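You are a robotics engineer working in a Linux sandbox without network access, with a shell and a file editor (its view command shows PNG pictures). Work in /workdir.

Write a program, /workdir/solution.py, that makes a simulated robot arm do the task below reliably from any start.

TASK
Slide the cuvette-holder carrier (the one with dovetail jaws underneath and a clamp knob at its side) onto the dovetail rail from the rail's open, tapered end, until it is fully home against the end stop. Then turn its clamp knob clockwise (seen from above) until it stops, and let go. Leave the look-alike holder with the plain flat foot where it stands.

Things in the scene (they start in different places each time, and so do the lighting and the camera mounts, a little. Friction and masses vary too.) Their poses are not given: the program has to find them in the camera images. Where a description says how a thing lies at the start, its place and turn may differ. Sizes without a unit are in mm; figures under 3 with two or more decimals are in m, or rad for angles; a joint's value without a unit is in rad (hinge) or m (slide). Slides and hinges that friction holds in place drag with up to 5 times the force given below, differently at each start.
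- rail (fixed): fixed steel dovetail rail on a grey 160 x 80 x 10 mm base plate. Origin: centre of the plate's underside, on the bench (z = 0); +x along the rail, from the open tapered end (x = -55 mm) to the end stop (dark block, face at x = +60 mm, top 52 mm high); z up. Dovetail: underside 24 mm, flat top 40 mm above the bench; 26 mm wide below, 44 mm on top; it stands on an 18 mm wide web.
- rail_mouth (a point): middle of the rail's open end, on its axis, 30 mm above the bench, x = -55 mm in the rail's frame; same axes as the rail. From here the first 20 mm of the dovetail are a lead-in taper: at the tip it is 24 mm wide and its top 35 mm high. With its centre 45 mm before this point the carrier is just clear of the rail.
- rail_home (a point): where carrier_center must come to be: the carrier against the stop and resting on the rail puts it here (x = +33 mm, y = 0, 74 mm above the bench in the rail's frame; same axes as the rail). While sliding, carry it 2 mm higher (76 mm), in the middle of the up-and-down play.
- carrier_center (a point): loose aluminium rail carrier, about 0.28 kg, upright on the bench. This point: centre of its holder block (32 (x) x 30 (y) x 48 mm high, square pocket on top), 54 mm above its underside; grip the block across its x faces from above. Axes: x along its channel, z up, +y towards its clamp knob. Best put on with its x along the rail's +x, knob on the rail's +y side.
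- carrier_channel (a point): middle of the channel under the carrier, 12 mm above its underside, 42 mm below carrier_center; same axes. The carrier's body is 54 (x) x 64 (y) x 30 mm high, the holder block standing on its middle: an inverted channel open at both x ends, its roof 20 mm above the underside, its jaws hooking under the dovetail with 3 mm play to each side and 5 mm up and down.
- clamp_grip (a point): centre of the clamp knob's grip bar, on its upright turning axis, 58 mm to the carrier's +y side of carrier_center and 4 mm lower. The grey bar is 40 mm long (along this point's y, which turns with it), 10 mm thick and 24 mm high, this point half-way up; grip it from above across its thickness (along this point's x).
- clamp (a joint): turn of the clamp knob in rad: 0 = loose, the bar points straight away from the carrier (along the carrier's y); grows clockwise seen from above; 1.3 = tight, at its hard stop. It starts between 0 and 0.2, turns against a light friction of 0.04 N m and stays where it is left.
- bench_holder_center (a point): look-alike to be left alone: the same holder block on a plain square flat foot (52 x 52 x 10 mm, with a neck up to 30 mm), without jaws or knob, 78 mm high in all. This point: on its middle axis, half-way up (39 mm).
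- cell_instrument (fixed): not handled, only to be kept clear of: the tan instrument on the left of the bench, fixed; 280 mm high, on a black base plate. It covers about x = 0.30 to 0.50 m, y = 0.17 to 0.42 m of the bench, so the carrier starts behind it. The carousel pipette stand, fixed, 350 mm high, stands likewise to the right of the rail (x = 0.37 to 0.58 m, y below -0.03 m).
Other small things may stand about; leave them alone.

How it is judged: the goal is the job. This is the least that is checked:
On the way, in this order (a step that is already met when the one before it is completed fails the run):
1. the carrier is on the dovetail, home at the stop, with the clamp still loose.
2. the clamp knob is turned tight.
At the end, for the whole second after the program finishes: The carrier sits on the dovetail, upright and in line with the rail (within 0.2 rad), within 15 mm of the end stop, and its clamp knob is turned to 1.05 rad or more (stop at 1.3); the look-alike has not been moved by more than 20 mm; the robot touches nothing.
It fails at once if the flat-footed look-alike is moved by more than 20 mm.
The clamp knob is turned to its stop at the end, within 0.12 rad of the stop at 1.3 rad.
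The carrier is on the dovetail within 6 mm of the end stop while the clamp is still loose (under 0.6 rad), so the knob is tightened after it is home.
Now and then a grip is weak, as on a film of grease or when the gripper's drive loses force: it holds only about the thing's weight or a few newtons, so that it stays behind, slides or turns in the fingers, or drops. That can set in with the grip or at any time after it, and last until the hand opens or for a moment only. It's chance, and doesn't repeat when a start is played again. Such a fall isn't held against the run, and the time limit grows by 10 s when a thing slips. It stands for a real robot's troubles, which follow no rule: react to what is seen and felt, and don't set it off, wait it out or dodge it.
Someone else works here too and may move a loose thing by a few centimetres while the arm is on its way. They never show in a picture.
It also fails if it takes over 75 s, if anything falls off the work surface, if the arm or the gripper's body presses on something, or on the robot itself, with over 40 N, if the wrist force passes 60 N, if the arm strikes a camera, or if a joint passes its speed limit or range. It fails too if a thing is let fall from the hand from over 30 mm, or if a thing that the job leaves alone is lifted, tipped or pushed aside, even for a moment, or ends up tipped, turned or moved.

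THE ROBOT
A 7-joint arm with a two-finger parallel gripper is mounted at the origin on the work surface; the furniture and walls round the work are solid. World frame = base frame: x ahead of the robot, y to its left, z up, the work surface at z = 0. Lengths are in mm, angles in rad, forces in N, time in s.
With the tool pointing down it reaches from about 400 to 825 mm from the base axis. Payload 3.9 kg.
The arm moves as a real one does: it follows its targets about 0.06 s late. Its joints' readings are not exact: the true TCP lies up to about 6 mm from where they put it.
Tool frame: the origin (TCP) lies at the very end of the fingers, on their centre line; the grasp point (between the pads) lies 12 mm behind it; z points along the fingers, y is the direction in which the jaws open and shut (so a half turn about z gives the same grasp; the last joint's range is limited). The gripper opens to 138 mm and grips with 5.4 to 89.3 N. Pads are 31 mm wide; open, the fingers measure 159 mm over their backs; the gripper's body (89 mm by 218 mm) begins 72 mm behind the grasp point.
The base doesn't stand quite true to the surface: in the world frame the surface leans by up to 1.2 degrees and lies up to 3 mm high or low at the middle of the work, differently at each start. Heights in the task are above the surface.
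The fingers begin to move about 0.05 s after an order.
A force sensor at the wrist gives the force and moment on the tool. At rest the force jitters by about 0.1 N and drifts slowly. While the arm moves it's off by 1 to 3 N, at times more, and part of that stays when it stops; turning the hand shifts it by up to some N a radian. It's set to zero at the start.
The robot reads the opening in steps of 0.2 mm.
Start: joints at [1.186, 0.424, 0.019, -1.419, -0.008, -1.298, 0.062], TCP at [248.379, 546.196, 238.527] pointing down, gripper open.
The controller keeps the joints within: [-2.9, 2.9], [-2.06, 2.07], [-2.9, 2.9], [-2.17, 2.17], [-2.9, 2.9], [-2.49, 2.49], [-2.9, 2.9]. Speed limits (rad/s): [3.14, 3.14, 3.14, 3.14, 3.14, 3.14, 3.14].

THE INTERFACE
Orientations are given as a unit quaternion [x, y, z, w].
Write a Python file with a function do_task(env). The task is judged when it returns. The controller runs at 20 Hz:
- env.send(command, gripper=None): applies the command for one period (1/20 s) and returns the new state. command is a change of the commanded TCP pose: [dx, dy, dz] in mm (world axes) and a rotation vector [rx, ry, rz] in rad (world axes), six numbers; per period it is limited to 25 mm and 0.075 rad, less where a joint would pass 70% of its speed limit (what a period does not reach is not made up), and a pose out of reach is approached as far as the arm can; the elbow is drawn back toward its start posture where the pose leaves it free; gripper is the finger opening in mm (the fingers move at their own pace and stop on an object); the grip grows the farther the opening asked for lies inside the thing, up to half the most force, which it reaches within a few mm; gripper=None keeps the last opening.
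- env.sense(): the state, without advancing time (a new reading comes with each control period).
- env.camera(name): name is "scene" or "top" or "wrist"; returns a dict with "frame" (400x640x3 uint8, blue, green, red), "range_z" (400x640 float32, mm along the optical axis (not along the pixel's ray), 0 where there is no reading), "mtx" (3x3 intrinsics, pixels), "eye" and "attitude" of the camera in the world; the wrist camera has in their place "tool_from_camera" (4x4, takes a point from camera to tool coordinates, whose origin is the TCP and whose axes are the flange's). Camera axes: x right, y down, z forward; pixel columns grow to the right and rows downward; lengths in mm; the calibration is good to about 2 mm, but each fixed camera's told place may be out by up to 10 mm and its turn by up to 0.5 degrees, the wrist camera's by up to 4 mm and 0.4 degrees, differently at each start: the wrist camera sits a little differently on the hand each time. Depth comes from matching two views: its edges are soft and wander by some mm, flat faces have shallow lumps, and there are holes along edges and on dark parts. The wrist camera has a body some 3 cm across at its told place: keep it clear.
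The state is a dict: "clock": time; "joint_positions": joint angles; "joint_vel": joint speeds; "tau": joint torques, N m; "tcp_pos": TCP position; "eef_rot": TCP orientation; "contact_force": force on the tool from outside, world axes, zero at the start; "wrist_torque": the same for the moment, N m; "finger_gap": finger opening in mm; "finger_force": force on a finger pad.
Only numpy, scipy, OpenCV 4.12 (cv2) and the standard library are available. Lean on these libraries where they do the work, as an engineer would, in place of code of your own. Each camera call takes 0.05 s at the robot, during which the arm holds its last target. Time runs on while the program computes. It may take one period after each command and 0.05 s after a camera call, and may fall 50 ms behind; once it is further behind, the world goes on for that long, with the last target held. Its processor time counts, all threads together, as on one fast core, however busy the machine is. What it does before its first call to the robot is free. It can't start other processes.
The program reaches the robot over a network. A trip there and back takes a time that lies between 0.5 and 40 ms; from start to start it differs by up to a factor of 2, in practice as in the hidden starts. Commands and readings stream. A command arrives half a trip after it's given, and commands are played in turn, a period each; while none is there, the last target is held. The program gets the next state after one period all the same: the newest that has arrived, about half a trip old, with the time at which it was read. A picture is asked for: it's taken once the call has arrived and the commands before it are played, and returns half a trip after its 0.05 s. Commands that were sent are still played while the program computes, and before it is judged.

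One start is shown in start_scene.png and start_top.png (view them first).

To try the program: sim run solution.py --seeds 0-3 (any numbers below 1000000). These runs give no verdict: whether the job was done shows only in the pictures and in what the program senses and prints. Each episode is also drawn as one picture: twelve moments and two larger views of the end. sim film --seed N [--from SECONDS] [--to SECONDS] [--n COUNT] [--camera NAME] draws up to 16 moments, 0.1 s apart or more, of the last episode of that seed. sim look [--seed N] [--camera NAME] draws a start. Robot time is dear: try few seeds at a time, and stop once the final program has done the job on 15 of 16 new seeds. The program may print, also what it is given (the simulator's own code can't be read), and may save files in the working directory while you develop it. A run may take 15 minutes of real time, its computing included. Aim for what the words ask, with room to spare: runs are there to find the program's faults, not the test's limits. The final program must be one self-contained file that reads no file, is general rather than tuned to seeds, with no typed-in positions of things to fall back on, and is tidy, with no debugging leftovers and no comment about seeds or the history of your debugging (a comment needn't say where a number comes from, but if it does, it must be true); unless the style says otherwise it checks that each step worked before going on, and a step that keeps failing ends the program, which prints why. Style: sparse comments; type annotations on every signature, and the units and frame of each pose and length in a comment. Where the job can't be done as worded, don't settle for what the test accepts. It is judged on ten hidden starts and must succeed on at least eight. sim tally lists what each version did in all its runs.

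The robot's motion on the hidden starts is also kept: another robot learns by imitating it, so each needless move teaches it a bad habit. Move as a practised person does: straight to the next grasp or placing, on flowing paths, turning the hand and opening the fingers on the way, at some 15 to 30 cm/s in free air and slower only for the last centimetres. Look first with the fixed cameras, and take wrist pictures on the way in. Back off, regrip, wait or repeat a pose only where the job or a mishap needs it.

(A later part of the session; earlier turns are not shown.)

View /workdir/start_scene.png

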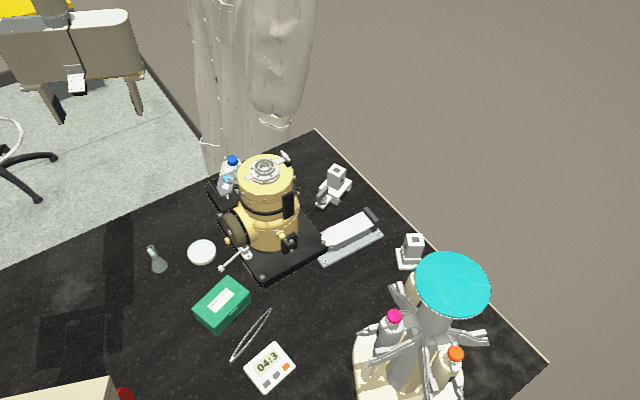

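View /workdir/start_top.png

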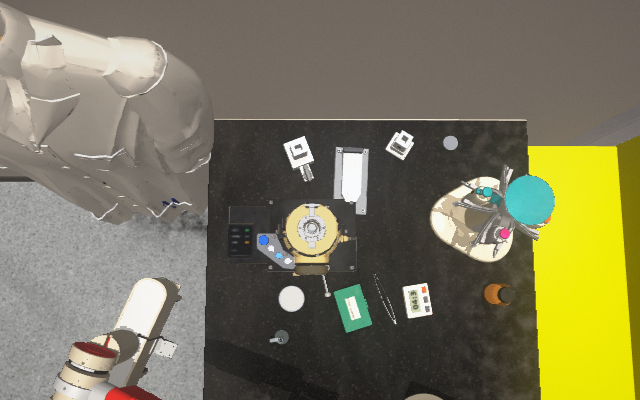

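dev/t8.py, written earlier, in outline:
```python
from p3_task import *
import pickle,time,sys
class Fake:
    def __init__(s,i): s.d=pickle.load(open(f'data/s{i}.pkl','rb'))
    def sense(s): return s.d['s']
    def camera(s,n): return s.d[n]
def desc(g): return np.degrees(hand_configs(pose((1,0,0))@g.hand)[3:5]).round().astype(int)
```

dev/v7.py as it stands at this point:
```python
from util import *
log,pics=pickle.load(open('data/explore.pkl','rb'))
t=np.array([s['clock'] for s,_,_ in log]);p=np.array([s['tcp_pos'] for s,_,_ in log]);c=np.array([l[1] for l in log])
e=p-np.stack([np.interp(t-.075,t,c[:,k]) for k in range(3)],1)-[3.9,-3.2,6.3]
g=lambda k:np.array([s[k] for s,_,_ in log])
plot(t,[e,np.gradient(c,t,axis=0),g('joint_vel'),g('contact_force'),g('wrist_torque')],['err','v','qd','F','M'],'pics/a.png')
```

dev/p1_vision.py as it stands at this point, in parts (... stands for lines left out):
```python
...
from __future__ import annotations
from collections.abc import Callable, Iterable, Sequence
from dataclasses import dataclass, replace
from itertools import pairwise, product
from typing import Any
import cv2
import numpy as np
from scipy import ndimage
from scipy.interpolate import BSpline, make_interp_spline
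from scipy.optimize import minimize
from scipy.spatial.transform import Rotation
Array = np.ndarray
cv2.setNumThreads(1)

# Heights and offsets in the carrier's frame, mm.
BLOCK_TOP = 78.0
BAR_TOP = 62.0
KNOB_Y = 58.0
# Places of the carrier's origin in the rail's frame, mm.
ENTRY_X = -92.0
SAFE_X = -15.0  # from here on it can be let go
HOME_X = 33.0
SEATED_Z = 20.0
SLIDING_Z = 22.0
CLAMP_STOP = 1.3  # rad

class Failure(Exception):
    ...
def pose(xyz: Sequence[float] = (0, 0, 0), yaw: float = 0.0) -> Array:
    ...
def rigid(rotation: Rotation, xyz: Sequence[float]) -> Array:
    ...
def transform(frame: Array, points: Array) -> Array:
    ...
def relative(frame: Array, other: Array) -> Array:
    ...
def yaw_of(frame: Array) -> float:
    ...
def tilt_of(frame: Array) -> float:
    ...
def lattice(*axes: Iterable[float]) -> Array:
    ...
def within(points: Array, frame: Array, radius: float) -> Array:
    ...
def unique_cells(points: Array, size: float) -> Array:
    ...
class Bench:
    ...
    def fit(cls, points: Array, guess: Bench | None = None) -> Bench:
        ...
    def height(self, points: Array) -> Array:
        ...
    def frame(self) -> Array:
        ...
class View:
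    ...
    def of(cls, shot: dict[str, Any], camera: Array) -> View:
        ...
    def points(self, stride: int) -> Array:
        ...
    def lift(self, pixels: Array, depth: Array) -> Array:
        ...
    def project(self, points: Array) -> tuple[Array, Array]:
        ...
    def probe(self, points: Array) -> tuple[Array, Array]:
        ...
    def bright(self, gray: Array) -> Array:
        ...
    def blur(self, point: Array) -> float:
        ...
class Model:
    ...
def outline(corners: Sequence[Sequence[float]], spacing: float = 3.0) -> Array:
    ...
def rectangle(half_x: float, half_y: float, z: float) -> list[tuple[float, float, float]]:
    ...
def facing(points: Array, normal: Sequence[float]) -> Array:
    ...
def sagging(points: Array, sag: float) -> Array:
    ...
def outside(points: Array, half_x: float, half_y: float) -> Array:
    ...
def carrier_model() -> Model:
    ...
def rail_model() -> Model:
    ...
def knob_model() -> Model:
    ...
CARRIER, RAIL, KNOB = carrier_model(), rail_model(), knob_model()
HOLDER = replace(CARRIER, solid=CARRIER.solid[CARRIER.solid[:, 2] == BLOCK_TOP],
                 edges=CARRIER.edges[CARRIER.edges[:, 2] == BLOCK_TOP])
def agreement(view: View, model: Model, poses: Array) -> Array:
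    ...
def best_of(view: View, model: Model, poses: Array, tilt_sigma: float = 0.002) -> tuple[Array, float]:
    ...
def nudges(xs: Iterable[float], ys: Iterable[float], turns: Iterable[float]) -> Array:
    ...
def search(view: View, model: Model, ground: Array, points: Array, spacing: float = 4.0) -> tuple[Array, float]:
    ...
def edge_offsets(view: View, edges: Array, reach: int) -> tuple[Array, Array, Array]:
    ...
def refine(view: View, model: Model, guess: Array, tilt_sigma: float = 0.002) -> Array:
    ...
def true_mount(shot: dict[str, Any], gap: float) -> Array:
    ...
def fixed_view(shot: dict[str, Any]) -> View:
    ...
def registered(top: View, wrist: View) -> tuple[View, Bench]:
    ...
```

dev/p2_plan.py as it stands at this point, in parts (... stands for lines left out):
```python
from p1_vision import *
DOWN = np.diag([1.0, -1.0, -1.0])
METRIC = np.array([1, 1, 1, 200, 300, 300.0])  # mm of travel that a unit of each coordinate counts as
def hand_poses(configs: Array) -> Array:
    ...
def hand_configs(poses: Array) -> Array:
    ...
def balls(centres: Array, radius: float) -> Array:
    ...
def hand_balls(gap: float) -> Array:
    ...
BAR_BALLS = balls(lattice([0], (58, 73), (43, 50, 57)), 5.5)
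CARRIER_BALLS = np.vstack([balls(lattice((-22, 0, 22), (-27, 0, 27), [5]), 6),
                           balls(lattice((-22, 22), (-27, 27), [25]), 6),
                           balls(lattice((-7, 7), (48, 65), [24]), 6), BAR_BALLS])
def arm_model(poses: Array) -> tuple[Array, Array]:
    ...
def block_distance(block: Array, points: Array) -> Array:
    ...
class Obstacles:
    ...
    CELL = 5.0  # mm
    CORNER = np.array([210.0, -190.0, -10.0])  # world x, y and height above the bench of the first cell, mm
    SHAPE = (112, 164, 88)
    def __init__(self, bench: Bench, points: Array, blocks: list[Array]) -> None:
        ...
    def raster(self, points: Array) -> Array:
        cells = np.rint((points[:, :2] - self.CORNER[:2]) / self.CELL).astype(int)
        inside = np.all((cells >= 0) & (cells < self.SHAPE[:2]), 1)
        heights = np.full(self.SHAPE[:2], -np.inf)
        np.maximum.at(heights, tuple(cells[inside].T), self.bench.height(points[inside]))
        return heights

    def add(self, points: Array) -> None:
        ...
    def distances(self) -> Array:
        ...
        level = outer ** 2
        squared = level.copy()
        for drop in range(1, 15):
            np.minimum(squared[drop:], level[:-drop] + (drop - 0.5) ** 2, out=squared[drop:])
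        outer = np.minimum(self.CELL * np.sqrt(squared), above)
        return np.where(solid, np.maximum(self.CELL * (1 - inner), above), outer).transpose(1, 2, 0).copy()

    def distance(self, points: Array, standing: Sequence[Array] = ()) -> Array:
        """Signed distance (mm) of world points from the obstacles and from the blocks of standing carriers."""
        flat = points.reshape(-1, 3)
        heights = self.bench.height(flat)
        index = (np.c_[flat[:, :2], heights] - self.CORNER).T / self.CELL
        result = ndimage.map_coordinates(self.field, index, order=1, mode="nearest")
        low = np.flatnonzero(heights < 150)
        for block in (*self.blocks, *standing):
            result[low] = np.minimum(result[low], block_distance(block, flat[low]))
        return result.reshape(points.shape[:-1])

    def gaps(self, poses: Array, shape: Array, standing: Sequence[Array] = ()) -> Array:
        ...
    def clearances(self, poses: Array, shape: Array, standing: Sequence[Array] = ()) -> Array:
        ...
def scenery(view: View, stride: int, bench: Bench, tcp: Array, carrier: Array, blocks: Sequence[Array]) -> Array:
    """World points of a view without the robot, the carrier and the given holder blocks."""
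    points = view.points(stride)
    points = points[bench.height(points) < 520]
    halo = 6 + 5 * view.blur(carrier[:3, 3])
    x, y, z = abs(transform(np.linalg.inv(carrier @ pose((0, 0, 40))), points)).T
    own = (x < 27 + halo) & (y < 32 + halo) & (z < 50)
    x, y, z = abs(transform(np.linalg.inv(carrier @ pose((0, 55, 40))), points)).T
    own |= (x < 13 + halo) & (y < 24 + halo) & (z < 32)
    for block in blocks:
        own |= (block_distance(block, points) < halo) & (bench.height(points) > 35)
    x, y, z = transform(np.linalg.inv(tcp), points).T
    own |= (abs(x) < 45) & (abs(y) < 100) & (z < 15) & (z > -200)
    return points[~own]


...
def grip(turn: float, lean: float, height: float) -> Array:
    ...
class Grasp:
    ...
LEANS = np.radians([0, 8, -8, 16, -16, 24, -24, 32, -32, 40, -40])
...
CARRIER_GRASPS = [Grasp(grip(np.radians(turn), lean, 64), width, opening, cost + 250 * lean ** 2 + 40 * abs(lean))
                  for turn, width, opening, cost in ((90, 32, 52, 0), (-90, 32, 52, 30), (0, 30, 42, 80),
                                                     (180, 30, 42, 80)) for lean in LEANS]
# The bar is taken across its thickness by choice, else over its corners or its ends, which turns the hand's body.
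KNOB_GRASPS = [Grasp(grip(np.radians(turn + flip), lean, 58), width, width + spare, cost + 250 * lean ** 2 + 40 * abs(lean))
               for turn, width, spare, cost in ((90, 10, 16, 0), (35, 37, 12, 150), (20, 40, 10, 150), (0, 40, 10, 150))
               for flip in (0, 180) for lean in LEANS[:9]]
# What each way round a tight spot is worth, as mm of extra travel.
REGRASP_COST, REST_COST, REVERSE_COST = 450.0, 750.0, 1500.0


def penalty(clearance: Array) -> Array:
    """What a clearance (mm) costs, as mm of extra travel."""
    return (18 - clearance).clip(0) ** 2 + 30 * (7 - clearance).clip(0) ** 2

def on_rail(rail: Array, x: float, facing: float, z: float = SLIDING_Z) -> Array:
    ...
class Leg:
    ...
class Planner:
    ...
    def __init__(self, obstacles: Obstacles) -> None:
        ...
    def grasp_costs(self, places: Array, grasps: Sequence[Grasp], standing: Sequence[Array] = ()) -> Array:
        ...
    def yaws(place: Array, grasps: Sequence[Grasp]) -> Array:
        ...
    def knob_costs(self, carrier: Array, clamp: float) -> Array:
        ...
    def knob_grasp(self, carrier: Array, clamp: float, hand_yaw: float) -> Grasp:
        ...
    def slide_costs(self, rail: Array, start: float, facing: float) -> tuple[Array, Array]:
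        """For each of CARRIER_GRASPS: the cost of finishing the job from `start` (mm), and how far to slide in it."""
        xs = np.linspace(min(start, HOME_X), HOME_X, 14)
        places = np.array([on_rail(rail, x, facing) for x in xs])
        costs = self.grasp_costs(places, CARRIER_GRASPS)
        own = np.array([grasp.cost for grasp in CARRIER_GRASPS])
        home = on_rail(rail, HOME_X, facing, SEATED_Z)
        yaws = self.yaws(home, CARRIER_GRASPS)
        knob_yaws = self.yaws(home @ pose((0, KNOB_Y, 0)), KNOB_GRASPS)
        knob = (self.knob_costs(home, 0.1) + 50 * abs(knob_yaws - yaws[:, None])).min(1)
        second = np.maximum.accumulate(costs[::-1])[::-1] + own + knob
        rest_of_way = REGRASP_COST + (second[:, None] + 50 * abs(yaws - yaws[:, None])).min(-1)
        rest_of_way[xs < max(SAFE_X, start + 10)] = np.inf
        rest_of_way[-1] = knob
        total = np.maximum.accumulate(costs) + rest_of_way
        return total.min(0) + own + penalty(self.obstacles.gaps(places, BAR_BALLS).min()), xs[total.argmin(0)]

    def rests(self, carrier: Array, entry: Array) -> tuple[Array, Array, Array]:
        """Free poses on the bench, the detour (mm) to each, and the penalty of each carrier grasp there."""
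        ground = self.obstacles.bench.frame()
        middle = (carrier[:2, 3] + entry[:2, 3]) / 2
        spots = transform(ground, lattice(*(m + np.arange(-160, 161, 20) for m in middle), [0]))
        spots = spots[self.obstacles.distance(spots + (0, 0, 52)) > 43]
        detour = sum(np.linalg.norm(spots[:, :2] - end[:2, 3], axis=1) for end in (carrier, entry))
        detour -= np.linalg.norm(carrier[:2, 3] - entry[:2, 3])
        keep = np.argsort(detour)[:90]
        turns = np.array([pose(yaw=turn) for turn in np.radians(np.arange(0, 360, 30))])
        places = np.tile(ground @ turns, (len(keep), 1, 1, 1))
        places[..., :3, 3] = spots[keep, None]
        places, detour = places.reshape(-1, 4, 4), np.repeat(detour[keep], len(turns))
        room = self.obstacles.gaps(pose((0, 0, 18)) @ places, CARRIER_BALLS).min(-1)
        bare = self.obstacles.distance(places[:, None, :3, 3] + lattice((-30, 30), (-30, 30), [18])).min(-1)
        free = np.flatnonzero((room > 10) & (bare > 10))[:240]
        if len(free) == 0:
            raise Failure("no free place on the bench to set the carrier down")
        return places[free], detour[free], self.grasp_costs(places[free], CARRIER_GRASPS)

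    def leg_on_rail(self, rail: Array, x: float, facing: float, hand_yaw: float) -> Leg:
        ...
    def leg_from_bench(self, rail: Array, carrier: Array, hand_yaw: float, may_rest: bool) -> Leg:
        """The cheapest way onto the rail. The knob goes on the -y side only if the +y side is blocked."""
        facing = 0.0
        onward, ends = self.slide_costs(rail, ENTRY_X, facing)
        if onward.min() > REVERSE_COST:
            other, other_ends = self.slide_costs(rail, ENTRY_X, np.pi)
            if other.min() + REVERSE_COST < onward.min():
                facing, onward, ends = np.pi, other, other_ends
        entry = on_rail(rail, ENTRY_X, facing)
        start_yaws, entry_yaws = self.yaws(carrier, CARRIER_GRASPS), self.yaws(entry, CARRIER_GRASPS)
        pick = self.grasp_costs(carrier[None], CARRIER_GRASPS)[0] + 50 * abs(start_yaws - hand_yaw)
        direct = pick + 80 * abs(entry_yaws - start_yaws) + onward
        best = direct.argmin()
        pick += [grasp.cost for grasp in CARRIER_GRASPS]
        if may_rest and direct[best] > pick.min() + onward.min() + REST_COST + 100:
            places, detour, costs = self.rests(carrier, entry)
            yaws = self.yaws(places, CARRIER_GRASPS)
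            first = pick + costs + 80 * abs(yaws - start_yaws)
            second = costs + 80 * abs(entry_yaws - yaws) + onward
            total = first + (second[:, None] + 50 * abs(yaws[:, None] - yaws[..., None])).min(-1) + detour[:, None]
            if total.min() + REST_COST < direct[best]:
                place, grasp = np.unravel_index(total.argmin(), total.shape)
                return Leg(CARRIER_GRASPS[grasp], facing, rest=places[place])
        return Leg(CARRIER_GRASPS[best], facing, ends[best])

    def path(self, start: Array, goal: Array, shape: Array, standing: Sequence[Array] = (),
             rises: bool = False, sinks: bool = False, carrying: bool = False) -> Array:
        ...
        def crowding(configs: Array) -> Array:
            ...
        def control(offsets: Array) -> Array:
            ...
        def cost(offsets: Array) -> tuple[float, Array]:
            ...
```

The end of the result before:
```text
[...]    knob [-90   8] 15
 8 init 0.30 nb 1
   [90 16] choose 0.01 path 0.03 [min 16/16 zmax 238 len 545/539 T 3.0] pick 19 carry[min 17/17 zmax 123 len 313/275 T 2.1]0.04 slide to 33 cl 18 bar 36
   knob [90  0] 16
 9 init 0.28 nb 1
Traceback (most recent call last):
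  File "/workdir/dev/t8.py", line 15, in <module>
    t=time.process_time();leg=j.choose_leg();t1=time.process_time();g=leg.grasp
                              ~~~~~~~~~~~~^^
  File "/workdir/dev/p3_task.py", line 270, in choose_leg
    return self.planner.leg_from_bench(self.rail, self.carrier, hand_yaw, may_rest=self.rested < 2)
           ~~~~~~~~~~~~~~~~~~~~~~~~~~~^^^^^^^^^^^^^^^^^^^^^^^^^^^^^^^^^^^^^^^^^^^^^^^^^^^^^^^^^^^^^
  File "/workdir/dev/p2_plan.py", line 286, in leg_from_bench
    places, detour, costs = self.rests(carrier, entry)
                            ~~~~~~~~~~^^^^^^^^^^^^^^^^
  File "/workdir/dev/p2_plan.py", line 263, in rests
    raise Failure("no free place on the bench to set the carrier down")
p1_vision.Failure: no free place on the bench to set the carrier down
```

```bash
cd /workdir; export OMP_NUM_THREADS=1 OPENBLAS_NUM_THREADS=1
cat > dev/t9.py <<'E'
from t8 import *
tiles=[]
log,pics=pickle.load(open('data/explore.pkl','rb'))
for i in (2,1,6,9,11,23,27,29,15):
    f=Fake(i);j=Job(f);d=f.d
    w=View.of(d['wrist'],j.robot.tcp@j.robot.mount);top,b=registered(fixed_view(d['top']),w)
    sc=fixed_view(d['scene']);P=sc.points(1);P=P[(P[:,0]>300)&(P[:,0]<690)&(P[:,1]<450)];bs=Bench.fit(P[::5])
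    r,_=search(sc,RAIL,bs.frame(),P[::4],6);P[:,2]=bs.height(P);P[:,:2]+=j.rail[:2,3]-r[:2,3]
    S=4;im=np.zeros((640,640,3),np.uint8);px=lambda p:np.c_[(290-p[:,1])*S,(530-p[:,0])*S].astype(int)
    G=lattice(np.arange(370,530,1),np.arange(130,290,1),[0]);G[:,2]=62-b.height(G);D=j.obstacles.distance(G)
    for q in px(G[D<0]): cv2.circle(im,tuple(q),2,(70,70,70),-1)
    for q in px(P[(P[:,2]>88)&(P[:,2]<125)]): cv2.circle(im,tuple(q),1,(255,100,0),-1)
    for q in px(P[(P[:,2]>58)&(P[:,2]<86)]): cv2.circle(im,tuple(q),1,(0,0,255),-1)
    if i==2:
      for p in pics[1:]:
        W=View.of(p['wrist'],rigid(Rotation.from_quat(p['s']['eef_rot']),p['s']['tcp_pos'])@j.robot.mount).points(1);h=b.height(W)
        for q in px(W[(h>58)&(h<86)]): cv2.circle(im,tuple(q),1,(0,255,255),-1)
    L=px(transform(j.rail,np.array([(-97,0,0),(-97,78,0),(30,78,0)])));cv2.polylines(im,[L],False,(0,255,0));cv2.putText(im,str(i),(5,20),0,.7,(255,255,255));tiles.append(im)
cv2.imwrite('pics/a.png',np.vstack([np.hstack(tiles[i*3:i*3+3]) for i in range(3)]))
E
python dev/t9.py
```

View /workdir/pics/a.png

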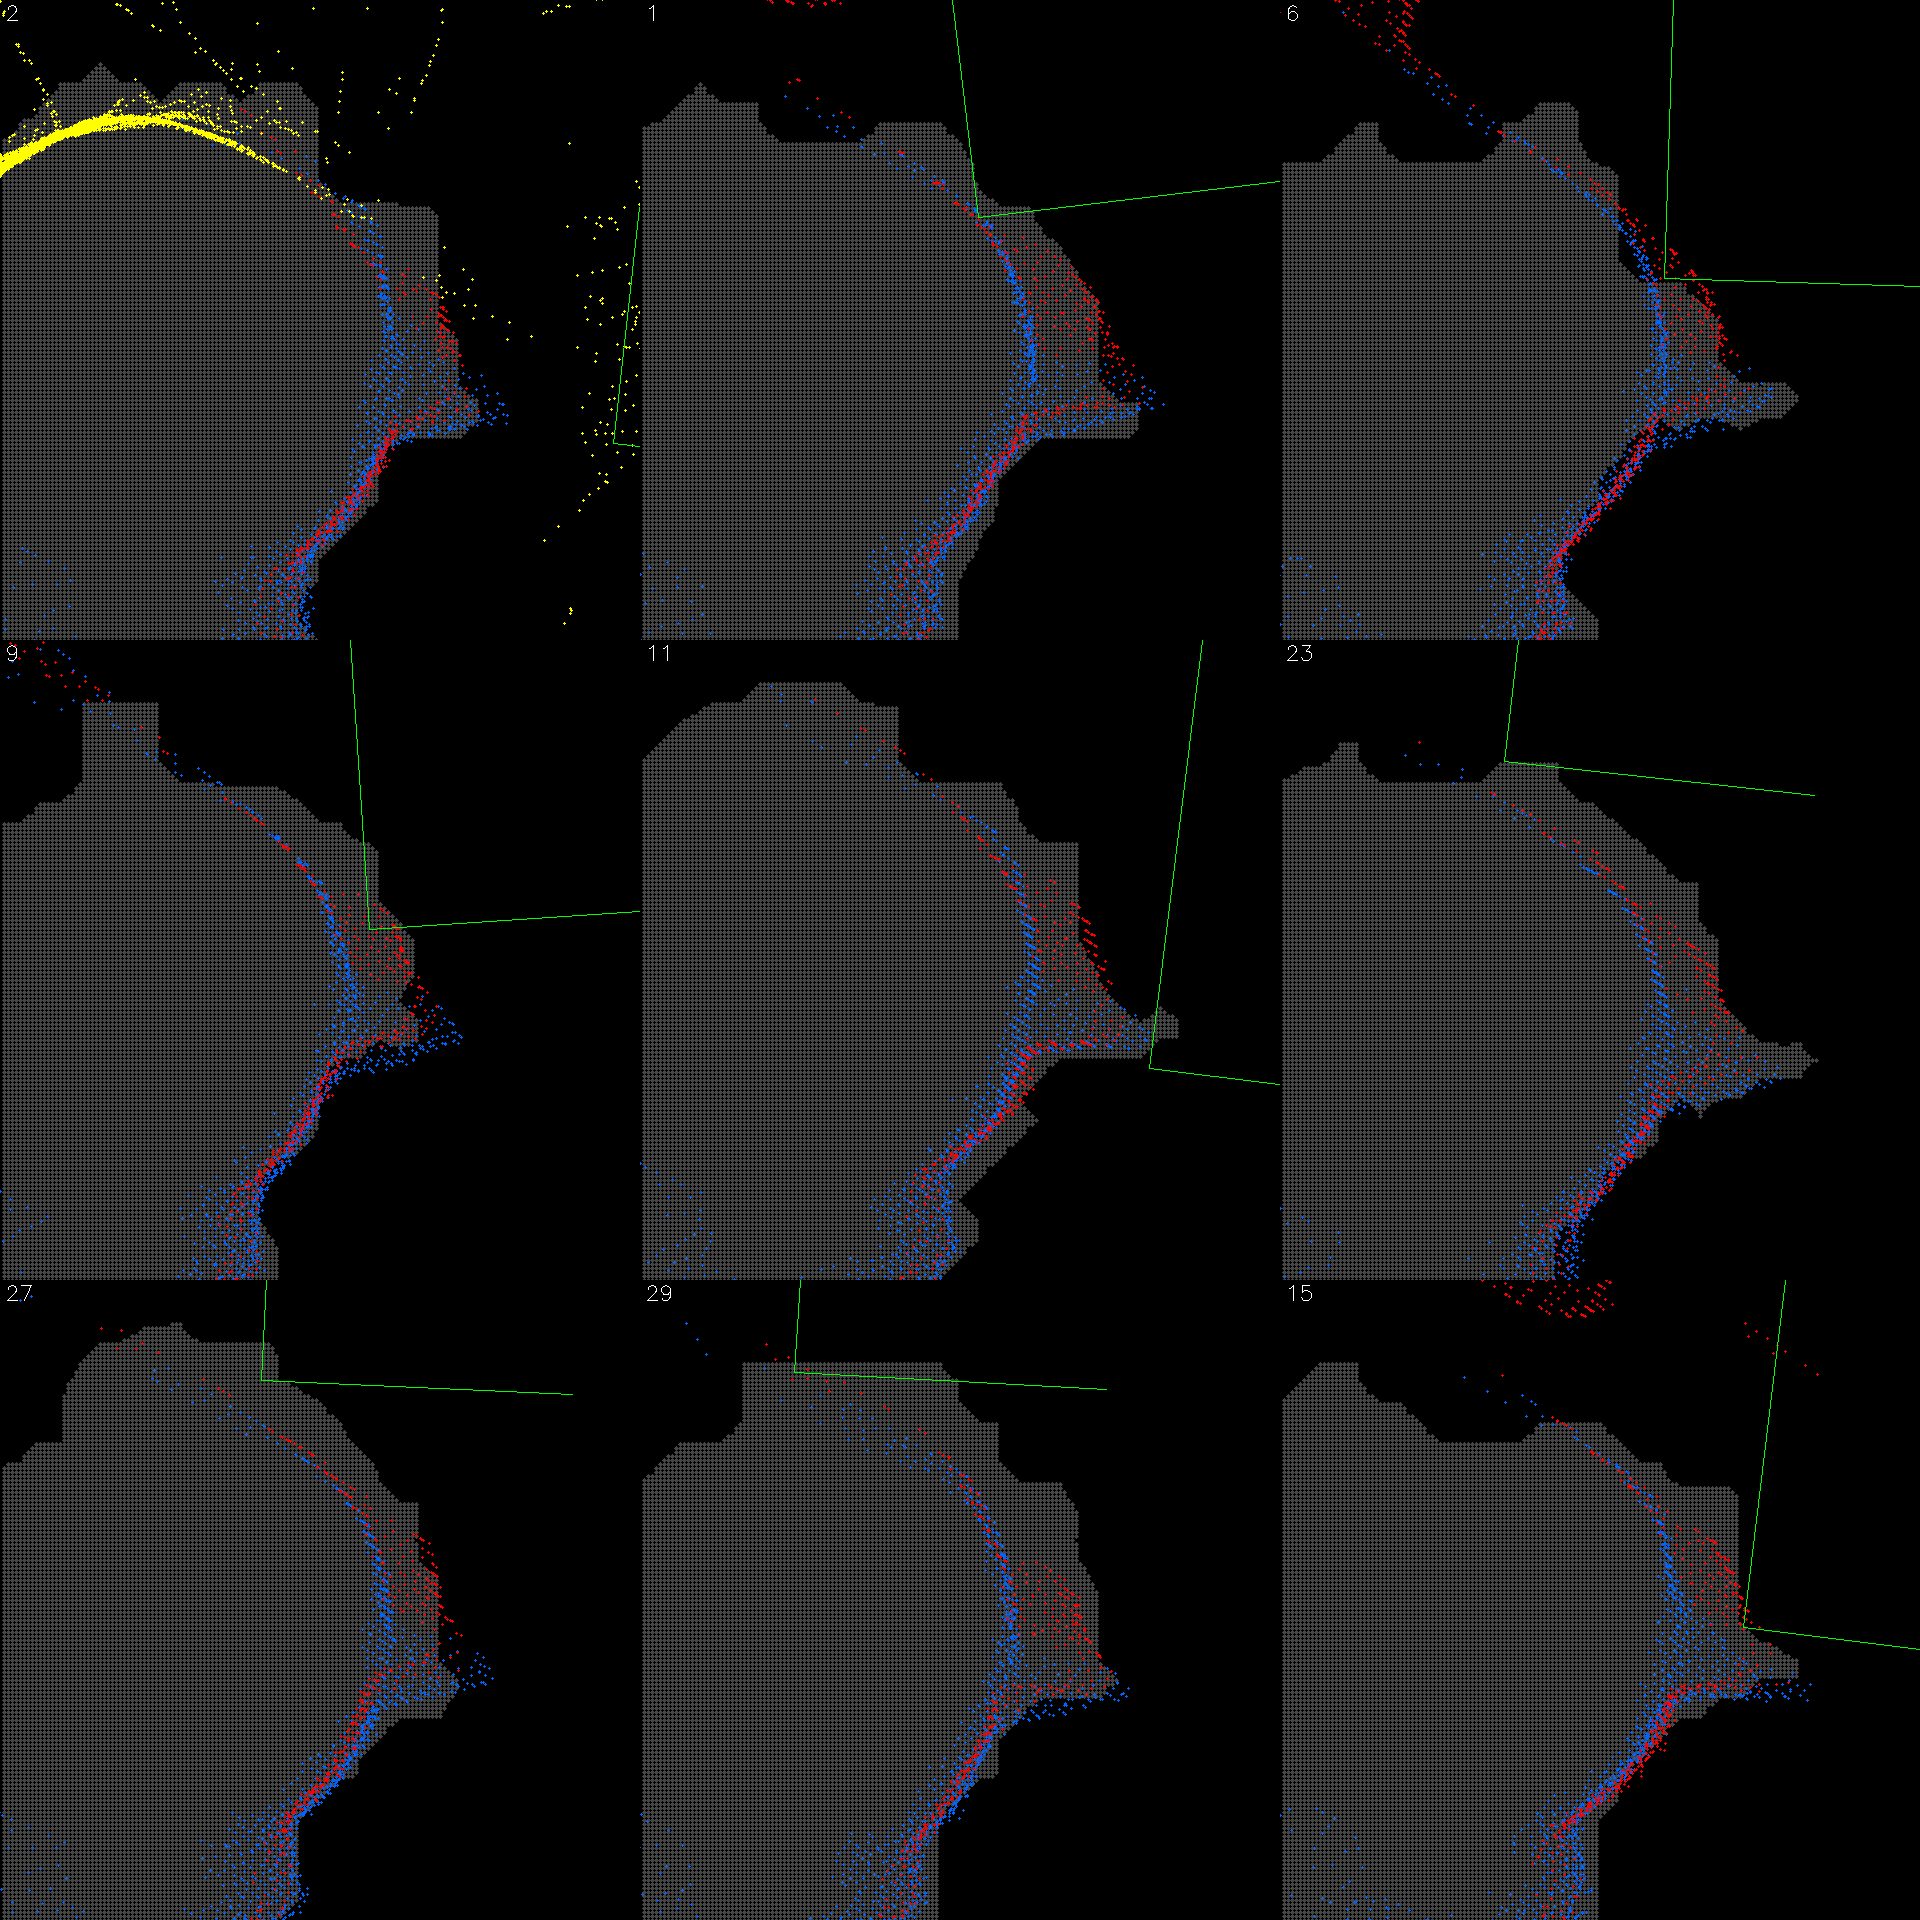

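```bash
cd /workdir; export OMP_NUM_THREADS=1 OPENBLAS_NUM_THREADS=1
cat > dev/ed.py <<'E'
class Ed:
    def __init__(s,f): s.f=f;s.s=open(f).read()
    def __call__(s,a,b):
        assert s.s.count(a)==1,(s.s.count(a),a)
        s.s=s.s.replace(a,b);open(s.f,'w').write(s.s)
    def between(s,a,b,new):
        i=s.s.index(a);j=s.s.index(b,i);s.s=s.s[:i]+new+s.s[j:];open(s.f,'w').write(s.s)
E
cd dev; python - <<'E'
from ed import Ed
r=Ed('p1_vision.py');r("ENTRY_X = -92.0","ENTRY_X = -88.0")
r=Ed('p2_plan.py')
r("""        heights = np.full(self.SHAPE[:2], -np.inf)
        np.maximum.at(heights, tuple(cells[inside].T), self.bench.height(points[inside]))
""","""        heights, raised = np.full(self.SHAPE[:2], -np.inf), self.bench.height(points[inside])
        np.maximum.at(heights, tuple(cells[inside].T), np.where(raised > 8, raised, 0))
""")
r.between("    def distance(self","    def gaps(",'''    def mapped(self, points: Array) -> Array:
        """Signed distance (mm) of world points (n x 3) from the height map."""
        index = (np.c_[points[:, :2], self.bench.height(points)] - self.CORNER).T / self.CELL
        return ndimage.map_coordinates(self.field, index, order=1, mode="nearest")

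    def distance(self, points: Array, standing: Sequence[Array] = ()) -> Array:
        """Signed distance (mm) of world points from the map, its blocks and those of standing carriers.

        Blocks are known more exactly than the map, so they count as 4 mm farther off.
        """
        flat = points.reshape(-1, 3)
        result = self.mapped(flat)
        low = np.flatnonzero(flat[:, 2] < 160)
        for block in (*self.blocks, *standing):
            result[low] = np.minimum(result[low], block_distance(block, flat[low]) + 4)
        return result.reshape(points.shape[:-1])

''')
r("""    points = view.points(stride)
    points = points[bench.height(points) < 520]
""","""    view = replace(view, depth=cv2.medianBlur(view.depth, 3), gray=cv2.medianBlur(view.gray, 3))
    points = view.points(stride)
    points = points[bench.height(points) < 520]
    # Flat things hide in the depth's noise, but are much brighter than the bench.
    flat = (abs(bench.height(points)) < 10) & view.bright(view.probe(points)[1] / 1.5)
    points[flat, 2] += 10 - bench.height(points[flat])
""")
r("REGRASP_COST, REST_COST, REVERSE_COST = 450.0, 750.0, 1500.0","REGRASP_COST, REST_COST, BLOCKED_COST = 450.0, 750.0, 3000.0")
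r("""        return total.min(0) + own + penalty(self.obstacles.gaps(places, BAR_BALLS).min()), xs[total.argmin(0)]
""","""        return total.min(0) + own + BLOCKED_COST * self.bar_blocked(places), xs[total.argmin(0)]

    def bar_blocked(self, places: Array) -> bool:
        \"\"\"Whether the knob's bar meets something at one of the carrier poses. Low down, the map is a little fat.\"\"\"
        centres = np.vstack([transform(place, BAR_BALLS[:, :3]) for place in places])
        gaps = [self.obstacles.mapped(centres) + 4, *(block_distance(b, centres) - 2 for b in self.obstacles.blocks)]
        return np.min(gaps) < BAR_BALLS[0, 3]
""")
r("""        if onward.min() > REVERSE_COST:""","        if onward.min() > BLOCKED_COST:")
r("other.min() + REVERSE_COST < onward.min()","other.min() < onward.min()")
r("spots + (0, 0, 52)) > 43]","spots + (0, 0, 40)) > 33]")
r("(room > 10) & (bare > 10)","(room > 12) & (bare > 13)")
r("lattice((-30, 30), (-30, 30), [18])","lattice((-36, 0, 36), (-36, 0, 36), [18])")
E
cd ..; python dev/t8.py
```

```text
 0 init 0.46 nb 0
   [ 0 -8] choose 0.01 path 0.03 [min 18/18 zmax 238 len 473/469 T 2.9] pick 28 carry[min 18/17 zmax 113 len 234/201 T 1.7]0.04 slide to 33 cl 19 bar 22
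   knob [ 35 -16] 7
 1 init 0.32 nb 1
   [-90 -16] choose 0.01 path 0.04 [min 16/16 zmax 232 len 465/443 T 3.0] pick 14 carry[min 11/14 zmax 142 len 282/137 T 4.2]0.08 slide to -14 cl 10 bar -1
   [ 0 -8] choose 0.01 path 0.01 [min 35/43 zmax 125 len 4/4 T 1.9] pick 28 slide to 33 cl 28 bar 42
   knob [20  0] 9
 2 init 0.32 nb 1
   [90  0] choose 0.01 path 0.02 [min 17/17 zmax 232 len 460/459 T 3.0] pick 21 carry[min 17/14 zmax 138 len 372/313 T 3.0]0.05 slide to 33 cl 23 bar 17
   knob [90  0] 18
 3 init 0.32 nb 1
   [-90   0] choose 0.03 path 0.01 [min 18/25 zmax 238 len 282/282 T 2.7] pick 10 carry[min 7/12 zmax 200 len 531/294 T 3.2]0.11 slide to 33 cl 7 bar 37 REVERSED
   knob [-90   0] 20
 4 init 0.30 nb 1
   [180 -16] choose 0.11 path 0.04 [min -0/18 zmax 238 len 412/379 T 2.9] pick -3 carry[min -2/18 zmax 303 len 516/71 T 4.0]0.07 REST [568. 322.]
   [  0 -16] choose 0.02 path 0.04 [min 18/18 zmax 146 len 92/7 T 3.1] pick 5 carry[min -7/9 zmax 145 len 310/174 T 2.3]0.08 slide to 5 cl -7 bar 24 REVERSED
   [-90  -8] choose 0.01 path 0.04 [min 29/28 zmax 126 len 7/4 T 1.9] pick 17 slide to 33 cl 14 bar 42 REVERSED
   knob [-90   0] 20
 5 init 0.37 nb 1
   [-180    8] choose 0.09 path 0.04 [min 16/16 zmax 238 len 463/459 T 2.7] pick 28 carry[min 14/16 zmax 83 len 61/14 T 1.6]0.05 REST [581. 258.]
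   [90  0] choose 0.01 path 0.01 [min 14/25 zmax 104 len 3/2 T 1.9] pick 29 carry[min 18/16 zmax 110 len 276/225 T 2.6]0.07 slide to 33 cl 15 bar 34
   knob [90 -8] 14
 6 init 0.33 nb 1
   [ 0 16] choose 0.08 path 0.03 [min 10/16 zmax 238 len 434/417 T 2.8] pick 2 carry[min -2/8 zmax 140 len 342/227 T 2.2]0.05 REST [419.  74.]
   [90  0] choose 0.01 path 0.01 [min 22/22 zmax 116 len 6/6 T 1.9] pick 29 carry[min 25/18 zmax 101 len 96/65 T 1.5]0.07 slide to 33 cl 25 bar -0
   knob [90  0] 8
 7 init 0.29 nb 1
   [-180    0] choose 0.08 path 0.01 [min 29/29 zmax 238 len 340/340 T 2.0] pick 16 carry[min 12/10 zmax 96 len 94/63 T 1.6]0.04 REST [571. 366.]
   [-90   0] choose 0.02 path 0.03 [min 12/20 zmax 111 len 32/0 T 1.9] pick 28 carry[min 15/15 zmax 159 len 424/301 T 2.4]0.05 slide to 33 cl 10 bar 40 REVERSED
   knob [-90   8] 16
 8 init 0.30 nb 1
   [90 16] choose 0.01 path 0.03 [min 17/17 zmax 238 len 545/539 T 3.0] pick 19 carry[min 17/15 zmax 119 len 305/271 T 2.0]0.03 slide to 33 cl 21 bar 35
   knob [90  0] 20
 9 init 0.36 nb 1
   [-180    8] choose 0.09 path 0.04 [min 15/18 zmax 232 len 413/410 T 2.4] pick 15 carry[min 15/15 zmax 78 len 102/85 T 1.4]0.09 REST [587. 232.]
   [-90   0] choose 0.03 path 0.03 [min 18/18 zmax 144 len 92/3 T 2.0] pick 21 carry[min 22/17 zmax 115 len 210/161 T 1.7]0.07 slide to 33 cl 17 bar 40 REVERSED
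   knob [-90   0] 16
10 init 0.31 nb 1
   [90  0] choose 0.03 path 0.01 [min 21/38 zmax 232 len 299/299 T 2.0] pick 11 carry[min 19/16 zmax 154 len 401/298 T 2.9]0.07 slide to -14 cl 21 bar 44 REVERSED
   [180 -16] choose 0.01 path 0.01 [min 21/22 zmax 123 len 5/5 T 1.9] pick 27 slide to 33 cl 26 bar 39 REVERSED
   knob [-145   -8] 9
11 init 0.32 nb 1
   [0 8] choose 0.08 path 0.03 [min 11/17 zmax 232 len 539/537 T 3.1] pick 11 carry[min 11/16 zmax 77 len 81/55 T 1.4]0.09 REST [623. 201.]
   [-90  -8] choose 0.03 path 0.05 [min 11/16 zmax 116 len 81/2 T 2.0] pick 11 carry[min 11/12 zmax 115 len 283/232 T 1.9]0.06 slide to 33 cl 20 bar 40 REVERSED
   knob [-90  24] 9
12 init 0.34 nb 1
   [ 0 -8] choose 0.01 path 0.01 [min 20/29 zmax 235 len 361/361 T 2.1] pick 20 carry[min 16/14 zmax 152 len 376/308 T 2.3]0.07 slide to 33 cl 14 bar 19
   knob [ 35 -16] 7
13 init 0.39 nb 1
   [ 0 -8] choose 0.02 path 0.02 [min 17/19 zmax 232 len 394/394 T 2.2] pick 18 carry[min 11/13 zmax 155 len 353/263 T 2.3]0.07 slide to 33 cl 11 bar 8
   knob [90  0] 2
14 init 0.36 nb 1
   [90 -8] choose 0.01 path 0.06 [min 16/16 zmax 230 len 465/449 T 2.7] pick 16 carry[min 17/14 zmax 121 len 296/239 T 2.0]0.07 slide to 33 cl 19 bar 12
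   knob [90  0] 9
15 init 0.30 nb 1
   [  0 -16] choose 0.09 path 0.05 [min 15/15 zmax 232 len 487/455 T 2.9] pick 13 carry[min 17/14 zmax 85 len 133/74 T 2.9]0.08 REST [590. 179.]
   [90  0] choose 0.01 path 0.04 [min 19/19 zmax 108 len 28/5 T 1.9] pick 17 carry[min 15/15 zmax 119 len 224/169 T 1.7]0.05 slide to 33 cl 20 bar 2
   knob [90  0] 9
16 init 0.31 nb 1
   [180 -16] choose 0.02 path 0.04 [min 10/15 zmax 230 len 481/446 T 2.9] pick 10 carry[min 4/14 zmax 154 len 278/172 T 3.1]0.06 slide to 33 cl 4 bar 38 REVERSED
   knob [-145  -16] 7
17 init 0.38 nb 1
   [0 0] choose 0.01 path 0.04 [min 14/17 zmax 232 len 540/488 T 3.7] pick 11 carry[min 10/15 zmax 90 len 112/99 T 2.1]0.10 slide to -14 cl 10 bar 46
   [  0 -16] choose 0.01 path 0.01 [min 20/25 zmax 126 len 6/6 T 1.0] pick 27 slide to 33 cl 24 bar 44
   knob [ 35 -24] 5
18 init 0.34 nb 1
   [  0 -32] choose 0.08 path 0.03 [min 9/15 zmax 232 len 456/424 T 2.7] pick 3 carry[min -2/12 zmax 301 len 680/95 T 3.8]0.05 REST [600. 186.]
   [90  0] choose 0.01 path 0.04 [min 19/19 zmax 119 len 61/11 T 2.1] pick 34 carry[min 39/16 zmax 123 len 274/198 T 2.1]0.08 slide to 33 cl 25 bar 2
   knob [90  0] 7
19 init 0.26 nb 1
   [-90   8] choose 0.09 path 0.03 [min 15/17 zmax 232 len 459/458 T 2.5] pick 10 carry[min 10/14 zmax 79 len 47/16 T 1.2]0.09 REST [599. 266.]
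   [-90   0] choose 0.02 path 0.03 [min 13/20 zmax 103 len 11/2 T 0.8] pick 17 carry[min 5/16 zmax 147 len 320/186 T 2.1]0.06 slide to 33 cl 3 bar 41 REVERSED
   knob [-90   0] 20
20 init 0.29 nb 1
   [90  8] choose 0.01 path 0.04 [min -6/16 zmax 255 len 570/454 T 3.3] pick -9 carry[min -7/15 zmax 296 len 566/137 T 3.8]0.07 slide to 33 cl 19 bar 43
   knob [90  0] 5
21 init 0.32 nb 0
   [90 24] choose 0.07 path 0.07 [min -2/17 zmax 232 len 388/379 T 2.3] pick -2 carry[min -6/8 zmax 380 len 806/269 T 4.4]0.11 REST [382.  63.]
   [90  8] choose 0.01 path 0.01 [min 37/40 zmax 116 len 5/5 T 1.0] pick 33 carry[min 12/20 zmax 98 len 112/88 T 1.6]0.06 slide to 33 cl 12 bar 2
   knob [90 -8] 11
22 init 0.34 nb 0
   [ 0 -8] choose 0.01 path 0.05 [min -7/12 zmax 238 len 527/461 T 3.1] pick -10 carry[min -9/15 zmax 259 len 525/122 T 3.9]0.07 slide to 33 cl 6 bar 17
   knob [90  0] 12
23 init 0.32 nb 1
   [0 8] choose 0.02 path 0.07 [min 6/19 zmax 230 len 339/332 T 2.1] pick 3 carry[min 3/14 zmax 140 len 353/189 T 2.5]0.07 slide to -14 cl 6 bar 1
   [ 0 -8] choose 0.01 path 0.01 [min 16/22 zmax 135 len 4/3 T 1.0] pick 28 slide to 33 cl 18 bar 43
   knob [ 35 -16] 7
24 init 0.31 nb 1
   [-180    8] choose 0.11 path 0.03 [min 18/18 zmax 232 len 399/399 T 2.2] pick 19 carry[min 15/18 zmax 107 len 134/83 T 2.3]0.05 REST [592. 368.]
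   [-90 -32] choose 0.02 path 0.03 [min 15/20 zmax 113 len 93/9 T 2.2] pick 14 carry[min 2/12 zmax 178 len 432/264 T 2.7]0.06 slide to 33 cl 2 bar 17 REVERSED
   knob [-90   0] 20
25 init 0.37 nb 1
   [90 -8] choose 0.02 path 0.05 [min 17/17 zmax 238 len 492/474 T 3.0] pick 15 carry[min 13/13 zmax 214 len 461/208 T 3.0]0.08 slide to 33 cl 22 bar 42
   knob [90  0] 20
26 init 0.29 nb 1
   [90 -8] choose 0.01 path 0.04 [min 14/14 zmax 238 len 430/416 T 2.8] pick 20 carry[min 17/16 zmax 149 len 372/270 T 2.6]0.06 slide to -14 cl 17 bar 41
   [ 0 -8] choose 0.01 path 0.01 [min 28/31 zmax 124 len 2/2 T 1.9] pick 20 slide to 33 cl 14 bar 43
   knob [35 -8] 9
27 init 0.28 nb 1
   [90  0] choose 0.01 path 0.01 [min 31/43 zmax 235 len 349/349 T 2.0] pick 6 carry[min 16/16 zmax 157 len 352/237 T 2.2]0.06 slide to -14 cl 16 bar -3
   [ 0 -8] choose 0.01 path 0.01 [min 28/28 zmax 129 len 3/3 T 1.9] pick 30 slide to 33 cl 13 bar 12
   knob [ 35 -16] -1
28 init 0.30 nb 1
   [-90  -8] choose 0.05 path 0.04 [min 12/20 zmax 232 len 408/405 T 2.4] pick 12 carry[min 12/19 zmax 83 len 81/55 T 1.6]0.10 REST [594. 322.]
   [  0 -16] choose 0.02 path 0.06 [min 17/17 zmax 122 len 65/4 T 1.9] pick 6 carry[min -12/12 zmax 145 len 330/183 T 2.3]0.06 slide to 33 cl -13 bar 35 REVERSED
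   knob [-90   0] 20
29 init 0.36 nb 1
   [90 16] choose 0.05 path 0.04 [min 10/17 zmax 232 len 375/369 T 2.4] pick 5 carry[min 13/9 zmax 156 len 447/262 T 2.6]0.10 REST [391.  85.]
   [0 8] choose 0.01 path 0.02 [min 20/20 zmax 113 len 10/5 T 1.9] pick 17 carry[min 7/16 zmax 149 len 245/148 T 2.1]0.05 slide to -14 cl 4 bar -1
   [  0 -16] choose 0.01 path 0.03 [min 12/23 zmax 130 len 8/5 T 1.2] pick 29 slide to 33 cl 27 bar 40
   knob [ 35 -16] 7
```

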